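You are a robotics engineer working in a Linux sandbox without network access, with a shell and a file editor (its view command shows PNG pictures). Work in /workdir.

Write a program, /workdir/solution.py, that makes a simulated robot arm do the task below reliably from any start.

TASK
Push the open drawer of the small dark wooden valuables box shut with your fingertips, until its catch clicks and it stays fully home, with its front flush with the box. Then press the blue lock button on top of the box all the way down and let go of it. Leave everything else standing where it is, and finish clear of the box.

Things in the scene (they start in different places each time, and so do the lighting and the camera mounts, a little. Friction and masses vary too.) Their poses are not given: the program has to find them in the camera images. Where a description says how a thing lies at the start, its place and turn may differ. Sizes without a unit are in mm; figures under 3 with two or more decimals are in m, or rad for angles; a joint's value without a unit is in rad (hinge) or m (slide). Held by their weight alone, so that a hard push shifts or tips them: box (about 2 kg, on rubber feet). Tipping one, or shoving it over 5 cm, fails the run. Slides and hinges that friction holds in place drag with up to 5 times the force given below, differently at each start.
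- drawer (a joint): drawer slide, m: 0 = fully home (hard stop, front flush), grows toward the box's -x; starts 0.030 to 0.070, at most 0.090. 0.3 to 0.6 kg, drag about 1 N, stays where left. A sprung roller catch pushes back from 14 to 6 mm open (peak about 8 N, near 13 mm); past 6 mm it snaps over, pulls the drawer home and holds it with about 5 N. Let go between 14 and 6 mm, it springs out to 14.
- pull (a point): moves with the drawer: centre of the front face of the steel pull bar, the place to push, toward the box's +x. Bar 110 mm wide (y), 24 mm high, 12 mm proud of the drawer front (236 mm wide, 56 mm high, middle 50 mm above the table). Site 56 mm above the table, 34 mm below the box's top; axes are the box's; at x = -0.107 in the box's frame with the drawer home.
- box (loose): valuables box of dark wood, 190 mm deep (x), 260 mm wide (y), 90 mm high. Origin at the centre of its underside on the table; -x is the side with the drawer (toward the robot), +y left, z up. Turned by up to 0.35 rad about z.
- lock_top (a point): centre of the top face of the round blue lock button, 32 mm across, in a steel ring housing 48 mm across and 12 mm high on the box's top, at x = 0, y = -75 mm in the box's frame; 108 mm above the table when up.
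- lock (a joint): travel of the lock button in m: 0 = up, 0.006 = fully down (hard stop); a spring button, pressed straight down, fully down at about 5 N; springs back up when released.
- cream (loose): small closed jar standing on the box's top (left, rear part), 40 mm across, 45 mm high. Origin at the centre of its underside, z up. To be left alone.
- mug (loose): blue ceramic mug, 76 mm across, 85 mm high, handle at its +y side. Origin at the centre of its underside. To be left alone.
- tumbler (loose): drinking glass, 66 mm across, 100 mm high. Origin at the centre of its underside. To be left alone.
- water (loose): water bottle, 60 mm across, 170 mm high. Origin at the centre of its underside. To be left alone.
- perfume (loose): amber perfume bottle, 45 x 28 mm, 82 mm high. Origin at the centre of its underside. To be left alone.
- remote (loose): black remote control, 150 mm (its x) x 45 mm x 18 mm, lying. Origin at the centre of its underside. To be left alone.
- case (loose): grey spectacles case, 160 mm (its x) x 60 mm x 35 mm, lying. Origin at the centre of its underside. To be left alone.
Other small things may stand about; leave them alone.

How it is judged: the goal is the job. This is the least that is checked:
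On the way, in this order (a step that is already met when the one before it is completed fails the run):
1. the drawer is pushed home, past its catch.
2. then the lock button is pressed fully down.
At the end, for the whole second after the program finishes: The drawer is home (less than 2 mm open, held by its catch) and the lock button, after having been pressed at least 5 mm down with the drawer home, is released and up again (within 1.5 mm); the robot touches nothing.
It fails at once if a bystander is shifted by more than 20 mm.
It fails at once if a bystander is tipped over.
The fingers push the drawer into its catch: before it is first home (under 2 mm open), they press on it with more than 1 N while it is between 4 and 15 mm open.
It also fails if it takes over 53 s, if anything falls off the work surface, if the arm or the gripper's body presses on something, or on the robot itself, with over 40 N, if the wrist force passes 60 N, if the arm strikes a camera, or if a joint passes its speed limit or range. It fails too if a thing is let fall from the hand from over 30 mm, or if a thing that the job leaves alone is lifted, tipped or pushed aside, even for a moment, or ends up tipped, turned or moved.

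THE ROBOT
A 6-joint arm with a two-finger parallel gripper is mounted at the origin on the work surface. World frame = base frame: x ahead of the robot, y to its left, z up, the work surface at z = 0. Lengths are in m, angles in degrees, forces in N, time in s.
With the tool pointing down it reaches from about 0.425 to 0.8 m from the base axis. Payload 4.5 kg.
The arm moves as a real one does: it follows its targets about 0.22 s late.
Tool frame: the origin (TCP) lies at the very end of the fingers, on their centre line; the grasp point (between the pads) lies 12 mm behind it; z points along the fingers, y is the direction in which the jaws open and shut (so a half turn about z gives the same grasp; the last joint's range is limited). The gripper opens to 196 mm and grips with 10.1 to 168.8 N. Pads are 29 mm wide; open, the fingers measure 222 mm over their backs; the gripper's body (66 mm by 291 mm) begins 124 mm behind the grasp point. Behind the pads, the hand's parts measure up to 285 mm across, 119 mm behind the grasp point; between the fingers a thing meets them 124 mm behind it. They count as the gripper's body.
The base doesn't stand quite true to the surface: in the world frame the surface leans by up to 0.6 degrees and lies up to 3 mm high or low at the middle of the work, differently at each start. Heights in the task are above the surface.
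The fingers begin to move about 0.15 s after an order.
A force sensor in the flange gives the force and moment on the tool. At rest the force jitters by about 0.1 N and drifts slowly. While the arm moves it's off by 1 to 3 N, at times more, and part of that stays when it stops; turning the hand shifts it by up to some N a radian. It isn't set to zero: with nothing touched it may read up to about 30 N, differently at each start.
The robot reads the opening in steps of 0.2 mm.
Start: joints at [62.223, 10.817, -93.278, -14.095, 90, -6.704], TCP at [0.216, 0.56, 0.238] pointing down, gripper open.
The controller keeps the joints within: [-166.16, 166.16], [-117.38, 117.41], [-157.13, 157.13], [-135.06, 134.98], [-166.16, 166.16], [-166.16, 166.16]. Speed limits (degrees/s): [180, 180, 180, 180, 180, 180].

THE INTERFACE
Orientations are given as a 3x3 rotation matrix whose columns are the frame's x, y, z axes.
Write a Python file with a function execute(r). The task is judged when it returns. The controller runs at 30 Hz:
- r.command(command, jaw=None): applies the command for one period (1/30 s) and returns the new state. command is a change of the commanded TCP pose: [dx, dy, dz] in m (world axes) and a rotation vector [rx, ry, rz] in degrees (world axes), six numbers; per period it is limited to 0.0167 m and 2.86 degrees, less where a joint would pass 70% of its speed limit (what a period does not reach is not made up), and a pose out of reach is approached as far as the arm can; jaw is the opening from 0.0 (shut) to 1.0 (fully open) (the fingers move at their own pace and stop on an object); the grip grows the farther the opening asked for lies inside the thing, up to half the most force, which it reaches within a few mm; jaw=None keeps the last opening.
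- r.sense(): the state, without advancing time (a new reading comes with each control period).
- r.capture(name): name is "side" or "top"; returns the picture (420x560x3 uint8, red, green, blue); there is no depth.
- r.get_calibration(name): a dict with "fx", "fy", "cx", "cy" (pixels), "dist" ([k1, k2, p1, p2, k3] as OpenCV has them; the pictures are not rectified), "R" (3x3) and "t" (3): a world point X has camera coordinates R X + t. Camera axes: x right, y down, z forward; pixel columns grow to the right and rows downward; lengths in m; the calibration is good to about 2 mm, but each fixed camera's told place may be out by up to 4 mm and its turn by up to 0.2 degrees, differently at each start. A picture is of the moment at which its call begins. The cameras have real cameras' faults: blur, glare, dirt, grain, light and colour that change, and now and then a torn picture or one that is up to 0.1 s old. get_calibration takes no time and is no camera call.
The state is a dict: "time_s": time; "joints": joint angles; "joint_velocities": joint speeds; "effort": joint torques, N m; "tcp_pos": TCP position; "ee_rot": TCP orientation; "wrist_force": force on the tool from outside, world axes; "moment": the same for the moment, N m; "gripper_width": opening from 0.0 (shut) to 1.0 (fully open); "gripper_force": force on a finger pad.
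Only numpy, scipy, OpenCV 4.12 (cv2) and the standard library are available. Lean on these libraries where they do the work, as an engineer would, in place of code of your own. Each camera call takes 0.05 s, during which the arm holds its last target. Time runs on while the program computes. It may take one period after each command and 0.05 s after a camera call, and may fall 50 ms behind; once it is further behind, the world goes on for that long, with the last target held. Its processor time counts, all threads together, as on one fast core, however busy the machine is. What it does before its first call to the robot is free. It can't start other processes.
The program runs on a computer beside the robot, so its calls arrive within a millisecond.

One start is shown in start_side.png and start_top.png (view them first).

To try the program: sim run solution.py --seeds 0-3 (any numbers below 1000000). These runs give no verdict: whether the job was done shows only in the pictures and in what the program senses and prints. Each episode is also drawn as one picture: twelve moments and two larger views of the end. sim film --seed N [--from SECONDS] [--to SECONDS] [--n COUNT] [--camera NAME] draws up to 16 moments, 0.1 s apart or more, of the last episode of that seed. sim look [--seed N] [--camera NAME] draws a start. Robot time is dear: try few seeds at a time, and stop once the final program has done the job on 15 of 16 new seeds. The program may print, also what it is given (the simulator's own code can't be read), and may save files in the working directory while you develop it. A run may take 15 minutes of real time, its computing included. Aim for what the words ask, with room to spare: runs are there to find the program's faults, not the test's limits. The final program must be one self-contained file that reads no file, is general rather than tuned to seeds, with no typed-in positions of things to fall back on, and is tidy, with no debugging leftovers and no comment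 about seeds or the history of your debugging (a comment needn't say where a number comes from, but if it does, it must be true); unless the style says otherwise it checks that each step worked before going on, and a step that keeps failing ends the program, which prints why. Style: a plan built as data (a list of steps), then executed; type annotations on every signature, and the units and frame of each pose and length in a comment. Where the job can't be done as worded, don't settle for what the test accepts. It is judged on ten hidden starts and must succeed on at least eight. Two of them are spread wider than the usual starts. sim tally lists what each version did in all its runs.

View /workdir/start_side.png

View /workdir/start_top.png

```bash
cd /workdir; ls -la; sim --help; python3 -V; nproc
```

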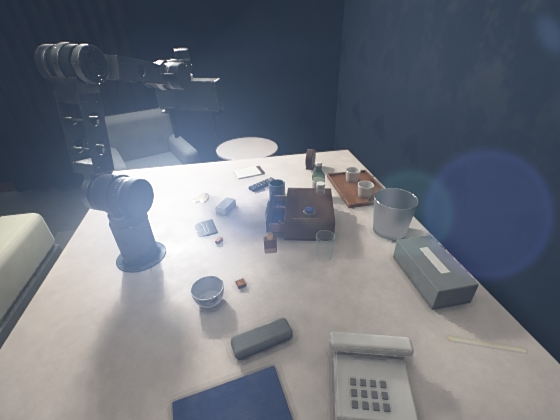

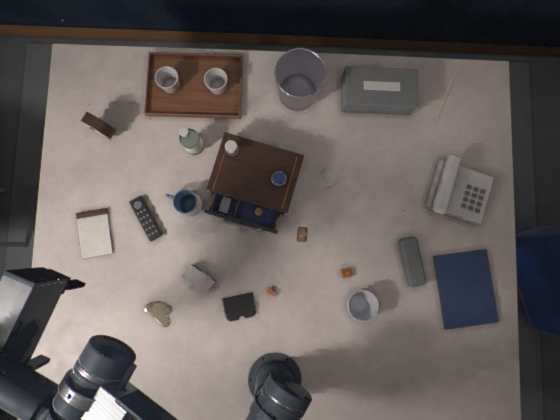

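```text
total 504
drwxr-xr-x  3 agent agent   4096 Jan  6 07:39 .
drwxr-xr-x 23 root  root    4096 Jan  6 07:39 ..
drwxr-xr-x  2 agent agent   4096 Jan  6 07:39 pics
-rw-r--r--  1 agent agent 229751 Jan  1  1970 start_side.png
-rw-r--r--  1 agent agent 266527 Jan  1  1970 start_top.png
usage: sim [-h] {run,look,film,tally} ...

positional arguments:
  {run,look,film,tally}

options:
  -h, --help            show this help message and exit
Python 3.13.15
4
```

```bash
cd /workdir; sim run --help; sim look --help; sim film --help; sim tally --help; ls pics; python3 -c "import matplotlib; print(1)"; python3 -c "import scipy, cv2; print(scipy.__version__, cv2.__version__)"
```

```bash
cd /workdir; python3 -c "
import cv2
a=cv2.imread('start_top.png')[110:270,160:360]; b=cv2.imread('start_side.png')[140:300,200:400]
cv2.imwrite('z.png',cv2.hconcat([cv2.resize(x,None,fx=4.5,fy=4.5,interpolation=cv2.INTER_CUBIC) for x in (a,b)]))"
```

View /workdir/z.png

```text
usage: sim run [-h] [--seeds SEEDS] [--film] program

positional arguments:
  program

options:
  -h, --help     show this help message and exit
  --seeds SEEDS
  --film
usage: sim look [-h] [--seed SEED] [--camera CAMERA]

options:
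  -h, --help       show this help message and exit
  --seed SEED
  --camera CAMERA
usage: sim film [-h] [--seed SEED] [--from START] [--to STOP] [--n N]
                [--camera CAMERA]

options:
  -h, --help       show this help message and exit
  --seed SEED
  --from START
  --to STOP
  --n N
  --camera CAMERA
usage: sim tally [-h] [program]

positional arguments:
  program

options:
  -h, --help  show this help message and exit
1.16.1 4.12.0
Traceback (most recent call last):
  File "<string>", line 1, in <module>
    import matplotlib; print(1)
    ^^^^^^^^^^^^^^^^^
ModuleNotFoundError: No module named 'matplotlib'
```

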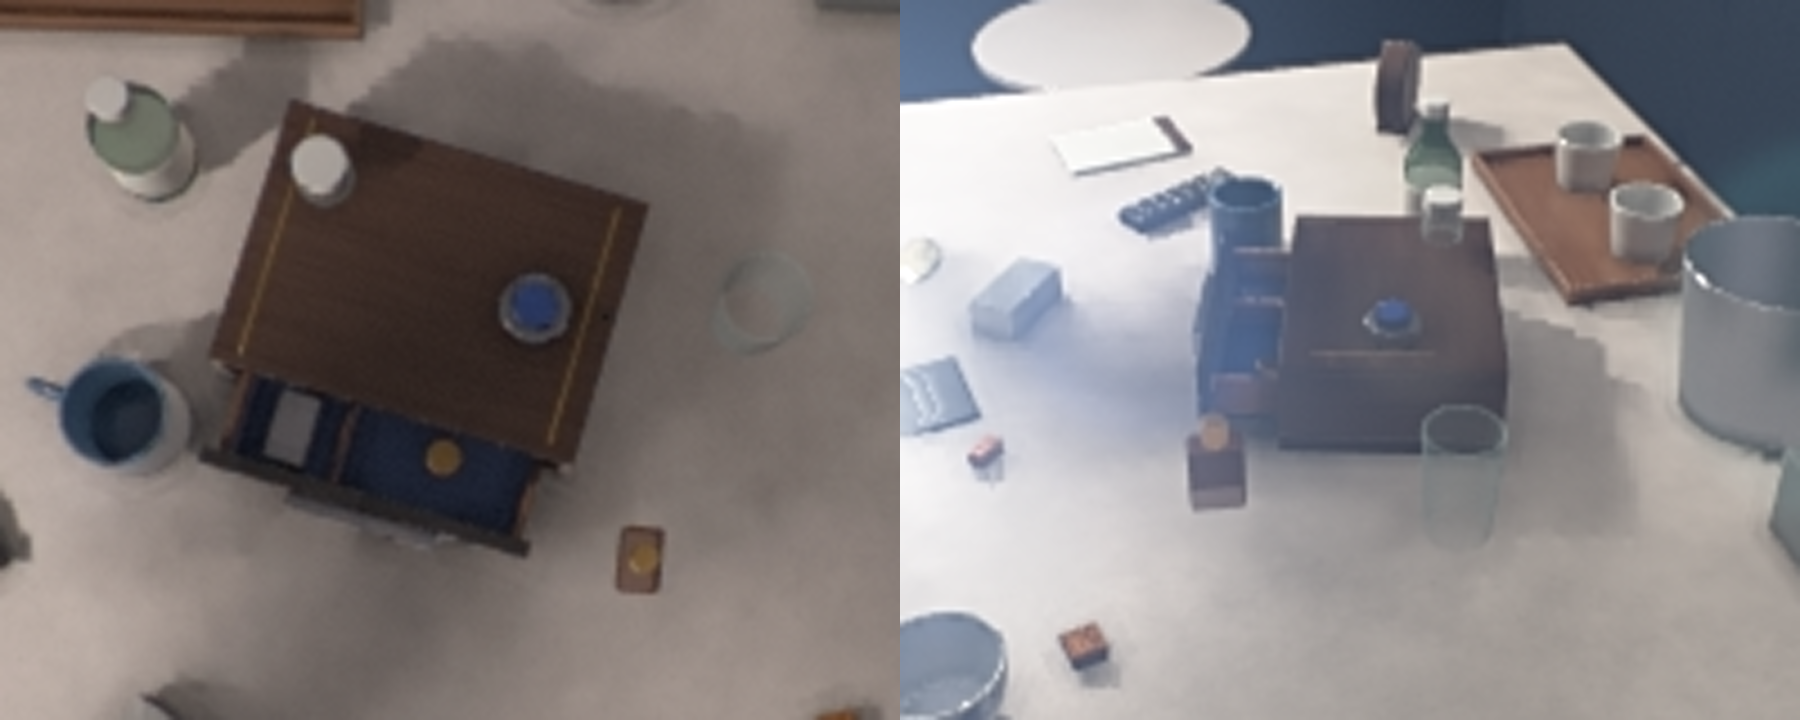

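```bash
cd /workdir; mkdir -p data; cat > grab.py <<'E'
import numpy as np, pickle, time, os
def execute(r):
    d={'s':r.sense()}
    for n in ('top','side'):
        d[n]=[r.capture(n) for _ in range(5)]
        d['c'+n]=r.get_calibration(n)
    k=len(os.listdir('/workdir/data'))
    pickle.dump(d,open('/workdir/data/%d.pkl'%time.time_ns(),'wb'))
    print(d['s']);print(d['ctop']);print(d['cside'])
E
time sim run grab.py --seeds 0-5; ls data pics; time sim look --seed 6 --camera top
```

```text
seed 0: ran (1.8 s)
  peaks (forces smoothed over 0.04 s; joint_speed as a share of its limit): {'wrist_N': 0.05, 'joint_speed': 0.0}
  printed:
    {'time_s': 0.0, 'joints': array([ 62.22307586,  10.84516324, -93.27870183, -14.07286232,
            90.00024217,  -6.70412795]), 'joint_velocities': array([ 0.02605633, -0.01817108, -0.04990752, -0.01008347, -0.02249577,
            0.00502526]), 'effort': array([-6.42076588e-02, -3.75129163e+01,  3.13438595e+01, -8.20235776e+00,
           -8.31599794e-03,  5.70387298e-03]), 'tcp_pos': array([0.21564828, 0.55974939, 0.23810404]), 'ee_rot': array([[ 3.59553622e-01,  9.33124331e-01, -4.18583901e-04],
           [ 9.33124007e-01, -3.59553849e-01, -7.85621143e-04],
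           [-8.83585657e-04, -1.08117759e-04, -9.99999604e-01]]), 'wrist_force': array([  3.45680685,   6.47772172, -10.8395776 ]), 'moment': array([ 0.15776024, -0.20231739, -0.06973504]), 'gripper_force': 0.0, 'gripper_width': 0.9995725190839695}
    {'fx': 380.52, 'fy': 380.03, 'cx': 282.44875, 'cy': 209.47375, 'dist': array([-5.412e-02,  6.110e-02, -9.800e-04, -9.000e-05, -2.060e-02]), 'R': array([[-0.00590283, -0.99997644, -0.0035047 ],
           [-0.99008997,  0.00633617, -0.14029149],
           [ 0.14031039,  0.00264185, -0.99010404]]), 't': array([-0.00409826,  0.56453655,  1.15627061])}
    {'fx': 304.605, 'fy': 304.605, 'cx': 287.2525, 'cy': 210.51500000000001, 'dist': array([0., 0., 0., 0., 0.]), 'R': array([[ 0.97873725, -0.20498505,  0.00738391],
           [-0.10781594, -0.54474338, -0.83164318],
           [ 0.17449675,  0.81316405, -0.55526129]]), 't': array([-0.55049587,  0.1355457 ,  1.09962352])}
seed 1: ran (1.8 s)
  peaks (forces smoothed over 0.04 s; joint_speed as a share of its limit): {'wrist_N': 0.04, 'joint_speed': 0.0}
  printed:
    {'time_s': 0.0, 'joints': array([ 62.22344707,  10.84509621, -93.32172345, -14.07322744,
            90.00045773,  -6.70349523]), 'joint_velocities': array([-0.01095072,  0.01073844, -0.0404037 , -0.00600171,  0.07147865,
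            0.04966051]), 'effort': array([-2.91283802e-01, -3.72048488e+01,  2.92742719e+01, -8.22167960e+00,
           -6.93806582e-03,  1.32572716e-02]), 'tcp_pos': array([0.21550677, 0.55949157, 0.23771178]), 'ee_rot': array([[ 3.59557447e-01,  9.33122635e-01, -7.68315709e-04],
           [ 9.33121543e-01, -3.59558213e-01, -1.44154424e-03],
           [-1.62139178e-03, -1.98613974e-04, -9.99998666e-01]]), 'wrist_force': array([ 0.91870626, -6.293943  , -2.79833005]), 'moment': array([-0.06106991,  0.02944565, -0.07369999]), 'gripper_force': 0.0, 'gripper_width': 0.9995725190839695}
    {'fx': 380.52, 'fy': 380.03, 'cx': 282.44875, 'cy': 209.47375, 'dist': array([-5.412e-02,  6.110e-02, -9.800e-04, -9.000e-05, -2.060e-02]), 'R': array([[-0.02006116, -0.99979731, -0.00169932],
           [-0.98981148,  0.02010037, -0.1409582 ],
           [ 0.14096379, -0.00114578, -0.99001409]]), 't': array([0.01655674, 0.56315209, 1.17759914])}
    {'fx': 304.605, 'fy': 304.605, 'cx': 287.2525, 'cy': 210.51500000000001, 'dist': array([0., 0., 0., 0., 0.]), 'R': array([[ 0.97423512, -0.22346689, -0.03047094],
           [-0.15227577, -0.55208839, -0.81976247],
           [ 0.16636712,  0.80328137, -0.57189249]]), 't': array([-0.53917996,  0.16270297,  1.09987555])}
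seed 2: ran (1.8 s)
  peaks (forces smoothed over 0.04 s; joint_speed as a share of its limit): {'wrist_N': 0.03, 'joint_speed': 0.0}
  printed:
    {'time_s': 0.0, 'joints': array([ 62.22357875,  10.84545531, -93.27886837, -14.0729084 ,
            90.00002957,  -6.70329838]), 'joint_velocities': array([-0.01841038, -0.02878917,  0.04258977,  0.00911414,  0.01469449,
           -0.03421231]), 'effort': array([-5.47351206e-03, -3.76168385e+01,  3.13248130e+01, -8.19539462e+00,
           -3.32029472e-03, -1.02509956e-02]), 'tcp_pos': array([0.21564393, 0.55974983, 0.23809966]), 'ee_rot': array([[ 3.59558939e-01,  9.33122283e-01, -4.18649273e-04],
           [ 9.33121951e-01, -3.59559167e-01, -7.93724390e-04],
           [-8.91171099e-04, -1.05260127e-04, -9.99999597e-01]]), 'wrist_force': array([-0.25994295, -2.30092154, -9.33377969]), 'moment': array([ 0.0836564 ,  0.12641996, -0.0323165 ]), 'gripper_force': 0.0, 'gripper_width': 0.9995725190839695}
    {'fx': 380.52, 'fy': 380.03, 'cx': 282.44875, 'cy': 209.47375, 'dist': array([-5.412e-02,  6.110e-02, -9.800e-04, -9.000e-05, -2.060e-02]), 'R': array([[ 0.01476611, -0.99967893,  0.0205914 ],
           [-0.9892372 , -0.0176039 , -0.14525791],
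           [ 0.14557376, -0.01822489, -0.98917953]]), 't': array([-0.01624846,  0.56603946,  1.17649817])}
    {'fx': 304.605, 'fy': 304.605, 'cx': 287.2525, 'cy': 210.51500000000001, 'dist': array([0., 0., 0., 0., 0.]), 'R': array([[ 0.97517224, -0.22118344,  0.01081641],
           [-0.12052676, -0.57109667, -0.81198639],
           [ 0.18577516,  0.79052291, -0.58357614]]), 't': array([-0.55753368,  0.13462522,  1.10146321])}
seed 3: ran (1.8 s)
  peaks (forces smoothed over 0.04 s; joint_speed as a share of its limit): {'wrist_N': 0.04, 'joint_speed': 0.0}
  printed:
    {'time_s': 0.0, 'joints': array([ 62.22313151,  10.84542334, -93.27911249, -14.07294145,
            90.00037875,  -6.70362222]), 'joint_velocities': array([-0.02331776,  0.03935694,  0.02098446,  0.05650478, -0.00579857,
           -0.02721338]), 'effort': array([ 3.28480324e-01, -3.76454464e+01,  3.13175638e+01, -8.17837227e+00,
            3.38397476e-02, -2.01635474e-03]), 'tcp_pos': array([0.2156459 , 0.55974774, 0.23809788]), 'ee_rot': array([[ 3.59560948e-01,  9.33121505e-01, -4.25504409e-04],
           [ 9.33121175e-01, -3.59561182e-01, -7.93646657e-04],
           [-8.93563632e-04, -1.11682830e-04, -9.99999595e-01]]), 'wrist_force': array([3.09356081, 0.07204846, 0.45392204]), 'moment': array([-0.00235736, -0.04064716, -0.01604474]), 'gripper_force': 0.0, 'gripper_width': 0.9995725190839695}
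    {'fx': 380.52, 'fy': 380.03, 'cx': 282.44875, 'cy': 209.47375, 'dist': array([-5.412e-02,  6.110e-02, -9.800e-04, -9.000e-05, -2.060e-02]), 'R': array([[ 0.0233066 , -0.99966509, -0.01124728],
           [-0.99195928, -0.02172418, -0.12467898],
           [ 0.12439288,  0.01406268, -0.99213338]]), 't': array([0.0081622 , 0.54409515, 1.18596667])}
    {'fx': 304.605, 'fy': 304.605, 'cx': 287.2525, 'cy': 210.51500000000001, 'dist': array([0., 0., 0., 0., 0.]), 'R': array([[ 0.97620102, -0.21612356,  0.017949  ],
           [-0.10641635, -0.54949116, -0.82869478],
           [ 0.18896329,  0.80706262, -0.55941291]]), 't': array([-0.53532373,  0.13463683,  1.07495371])}
seed 4: ran (1.8 s)
  peaks (forces smoothed over 0.04 s; joint_speed as a share of its limit): {'wrist_N': 0.03, 'joint_speed': 0.0}
  printed:
    {'time_s': 0.0, 'joints': array([ 62.22344923,  10.82222551, -93.32172962, -14.07284463,
            90.00041175,  -6.70362728]), 'joint_velocities': array([-0.00973311, -0.01445901, -0.03610515, -0.03496134, -0.01615847,
           -0.01370054]), 'effort': array([-1.95395664e-01, -4.27583536e+01,  2.92702986e+01, -8.22198605e+00,
           -2.52025148e-02, -7.80167341e-03]), 'tcp_pos': array([0.21551091, 0.55949893, 0.23794791]), 'ee_rot': array([[ 3.59555522e-01,  9.33123510e-01, -5.84747151e-04],
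           [ 9.33122880e-01, -3.59555965e-01, -1.09475194e-03],
           [-1.23178810e-03, -1.52016840e-04, -9.99999230e-01]]), 'wrist_force': array([-7.7949912 , -0.72881408, -2.31369002]), 'moment': array([ 0.00495124,  0.24145047, -0.07965134]), 'gripper_force': 0.0, 'gripper_width': 0.9995725190839695}
    {'fx': 380.52, 'fy': 380.03, 'cx': 282.44875, 'cy': 209.47375, 'dist': array([-5.412e-02,  6.110e-02, -9.800e-04, -9.000e-05, -2.060e-02]), 'R': array([[ 0.01315495, -0.99984178, -0.01197344],
           [-0.98925719, -0.01127027, -0.14575047],
           [ 0.14559247,  0.01376216, -0.98924893]]), 't': array([0.00516628, 0.56771357, 1.18216252])}
    {'fx': 304.605, 'fy': 304.605, 'cx': 287.2525, 'cy': 210.51500000000001, 'dist': array([0., 0., 0., 0., 0.]), 'R': array([[ 0.98646613, -0.16391658, -0.00399059],
           [-0.09731442, -0.56571288, -0.81883994],
           [ 0.13196391,  0.80814621, -0.57400804]]), 't': array([-0.52693999,  0.13123995,  1.1477624 ])}
seed 5: ran (1.8 s)
  peaks (forces smoothed over 0.04 s; joint_speed as a share of its limit): {'wrist_N': 0.05, 'joint_speed': 0.0}
  printed:
    {'time_s': 0.0, 'joints': array([ 62.22344278,  10.82190534, -93.27774856, -14.07328058,
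            90.00045822,  -6.70392389]), 'joint_velocities': array([ 0.01683601,  0.0197497 ,  0.01993598, -0.00234783,  0.05471037,
           -0.00113685]), 'effort': array([-9.65495828e-02, -4.31788300e+01,  3.12695293e+01, -8.18397382e+00,
           -2.82522715e-02,  6.66731248e-03]), 'tcp_pos': array([0.21565272, 0.55976858, 0.23835625]), 'ee_rot': array([[ 3.59551104e-01,  9.33125369e-01, -2.21587670e-04],
           [ 9.33125284e-01, -3.59551167e-01, -4.03534488e-04],
           [-4.56220374e-04, -6.16777874e-05, -9.99999894e-01]]), 'wrist_force': array([ 1.41315107, -7.59393087, -1.50985406]), 'moment': array([-0.46095155, -0.14986512,  0.31355209]), 'gripper_force': 0.0, 'gripper_width': 0.9995725190839695}
    {'fx': 380.52, 'fy': 380.03, 'cx': 282.44875, 'cy': 209.47375, 'dist': array([-5.412e-02,  6.110e-02, -9.800e-04, -9.000e-05, -2.060e-02]), 'R': array([[-0.01477131, -0.99985626,  0.00832221],
           [-0.99068005,  0.01350761, -0.13553811],
           [ 0.13540621, -0.01024672, -0.99073718]]), 't': array([0.00327834, 0.55417145, 1.17036238])}
    {'fx': 304.605, 'fy': 304.605, 'cx': 287.2525, 'cy': 210.51500000000001, 'dist': array([0., 0., 0., 0., 0.]), 'R': array([[ 0.9727322 , -0.23071793, -0.02369181],
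           [-0.14655415, -0.53226835, -0.83379391],
           [ 0.1797608 ,  0.81453032, -0.55156724]]), 't': array([-0.53144239,  0.17539605,  1.09858506])}
6 run
data:
1799221192531650305.pkl
1799221192880485675.pkl
1799221193021884246.pkl
1799221193181631710.pkl
1799221198863768304.pkl
1799221198909377227.pkl

pics:
picture: /workdir/pics/look_1.png

real	0m14.637s
user	0m0.033s
sys	0m0.012s

real	0m2.605s
user	0m0.024s
sys	0m0.008s
```

```bash
cd /workdir; cat > mont.py <<'E'
import pickle,glob,cv2,numpy as np
D=[pickle.load(open(f,'rb')) for f in sorted(glob.glob('data/*.pkl'))]
for n in ('top','side'):
    I=[d[n][0][...,::-1] for d in D]
    cv2.imwrite(n+'.png',np.vstack([np.hstack(I[:3]),np.hstack(I[3:6])]))
E
python3 mont.py; ls -R pics . | head -40
```

View /workdir/top.png

View /workdir/side.png

```text
.:
data
grab.py
mont.py
pics
side.png
start_side.png
start_top.png
top.png
z.png

./data:
1799221192531650305.pkl
1799221192880485675.pkl
1799221193021884246.pkl
1799221193181631710.pkl
1799221198863768304.pkl
1799221198909377227.pkl

./pics:
look_1.png

pics:
look_1.png
```

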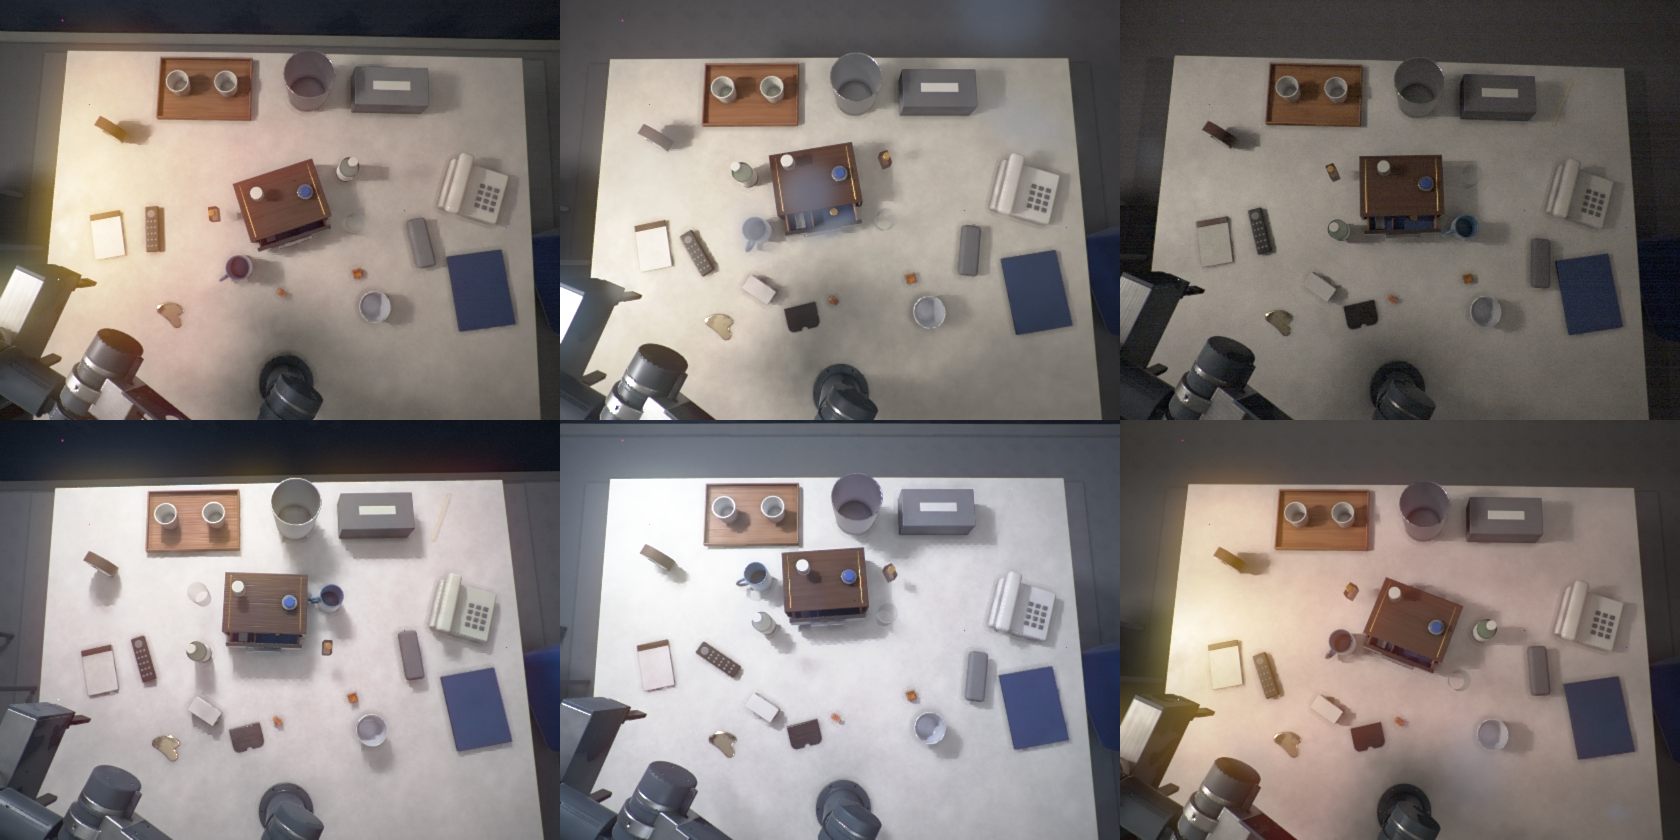

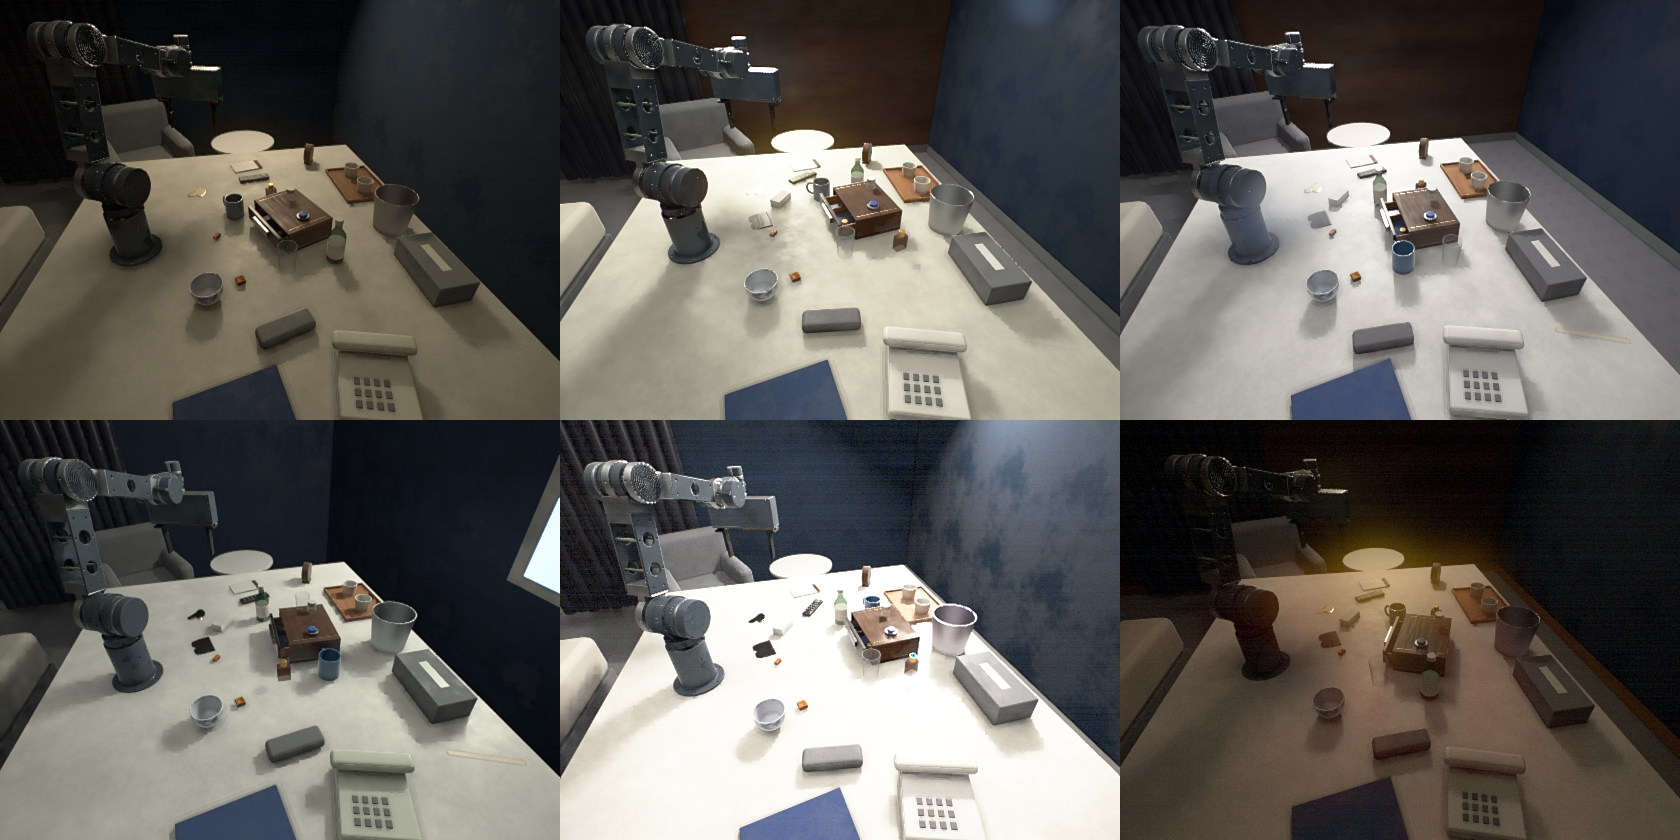

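```bash
cd /workdir; cat > rect.py <<'E'
import pickle,glob,cv2,numpy as np
D=[pickle.load(open(f,'rb')) for f in sorted(glob.glob('data/*.pkl'))]
def proj(c,P):
    K=np.array([[c['fx'],0,c['cx']],[0,c['fy'],c['cy']],[0,0,1]])
    return cv2.projectPoints(P.reshape(-1,3).astype(float),cv2.Rodrigues(c['R'])[0],c['t'],K,c['dist'])[0].reshape(P.shape[:-1]+(2,))
O=[]
for d in D:
    im=np.median(d['top'],axis=0).astype(np.float32)
    X,Y=np.meshgrid(0.85-np.arange(600)*.001,0.33-np.arange(600)*.001,indexing='ij')
    uv=proj(d['ctop'],np.dstack([X,Y,X*0+.09])).astype(np.float32)
    o=cv2.remap(im,uv,None,cv2.INTER_CUBIC); o=np.clip(o*200/np.percentile(o,90),0,255).astype(np.uint8)
    for k in range(50,600,100): o[k,:15]=(255,0,0); cv2.putText(o,'%.1f'%(.85-k/1000),(15,k),0,.4,(255,0,0))
    O.append(o[...,::-1]); print(-d['ctop']['R'].T@d['ctop']['t'],-d['cside']['R'].T@d['cside']['t'])
cv2.imwrite('z.png',np.vstack([np.hstack(O[:3]),np.hstack(O[3:6])]))
E
python3 rect.py
```

View /workdir/z.png

```text
[0.39200418 0.00330161 1.24456615] [ 0.33378435 -0.90926928  0.72252434]
[ 0.396681   -0.01072986  1.22401352] [ 0.36152407 -0.93318011  0.72736884]
[0.38891996 0.01516281 1.24632419] [ 0.35529281 -0.91716511  0.758132  ]
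[0.39174771 0.00658309 1.24524878] [ 0.36708065 -0.91417199  0.74595904]
[0.39058069 0.00778471 1.2346056 ] [ 0.34517362 -0.92408635  0.73959685]
[ 0.3894328  -0.00470535  1.25225938] [ 0.38111678 -0.9396899   0.76418656]
```

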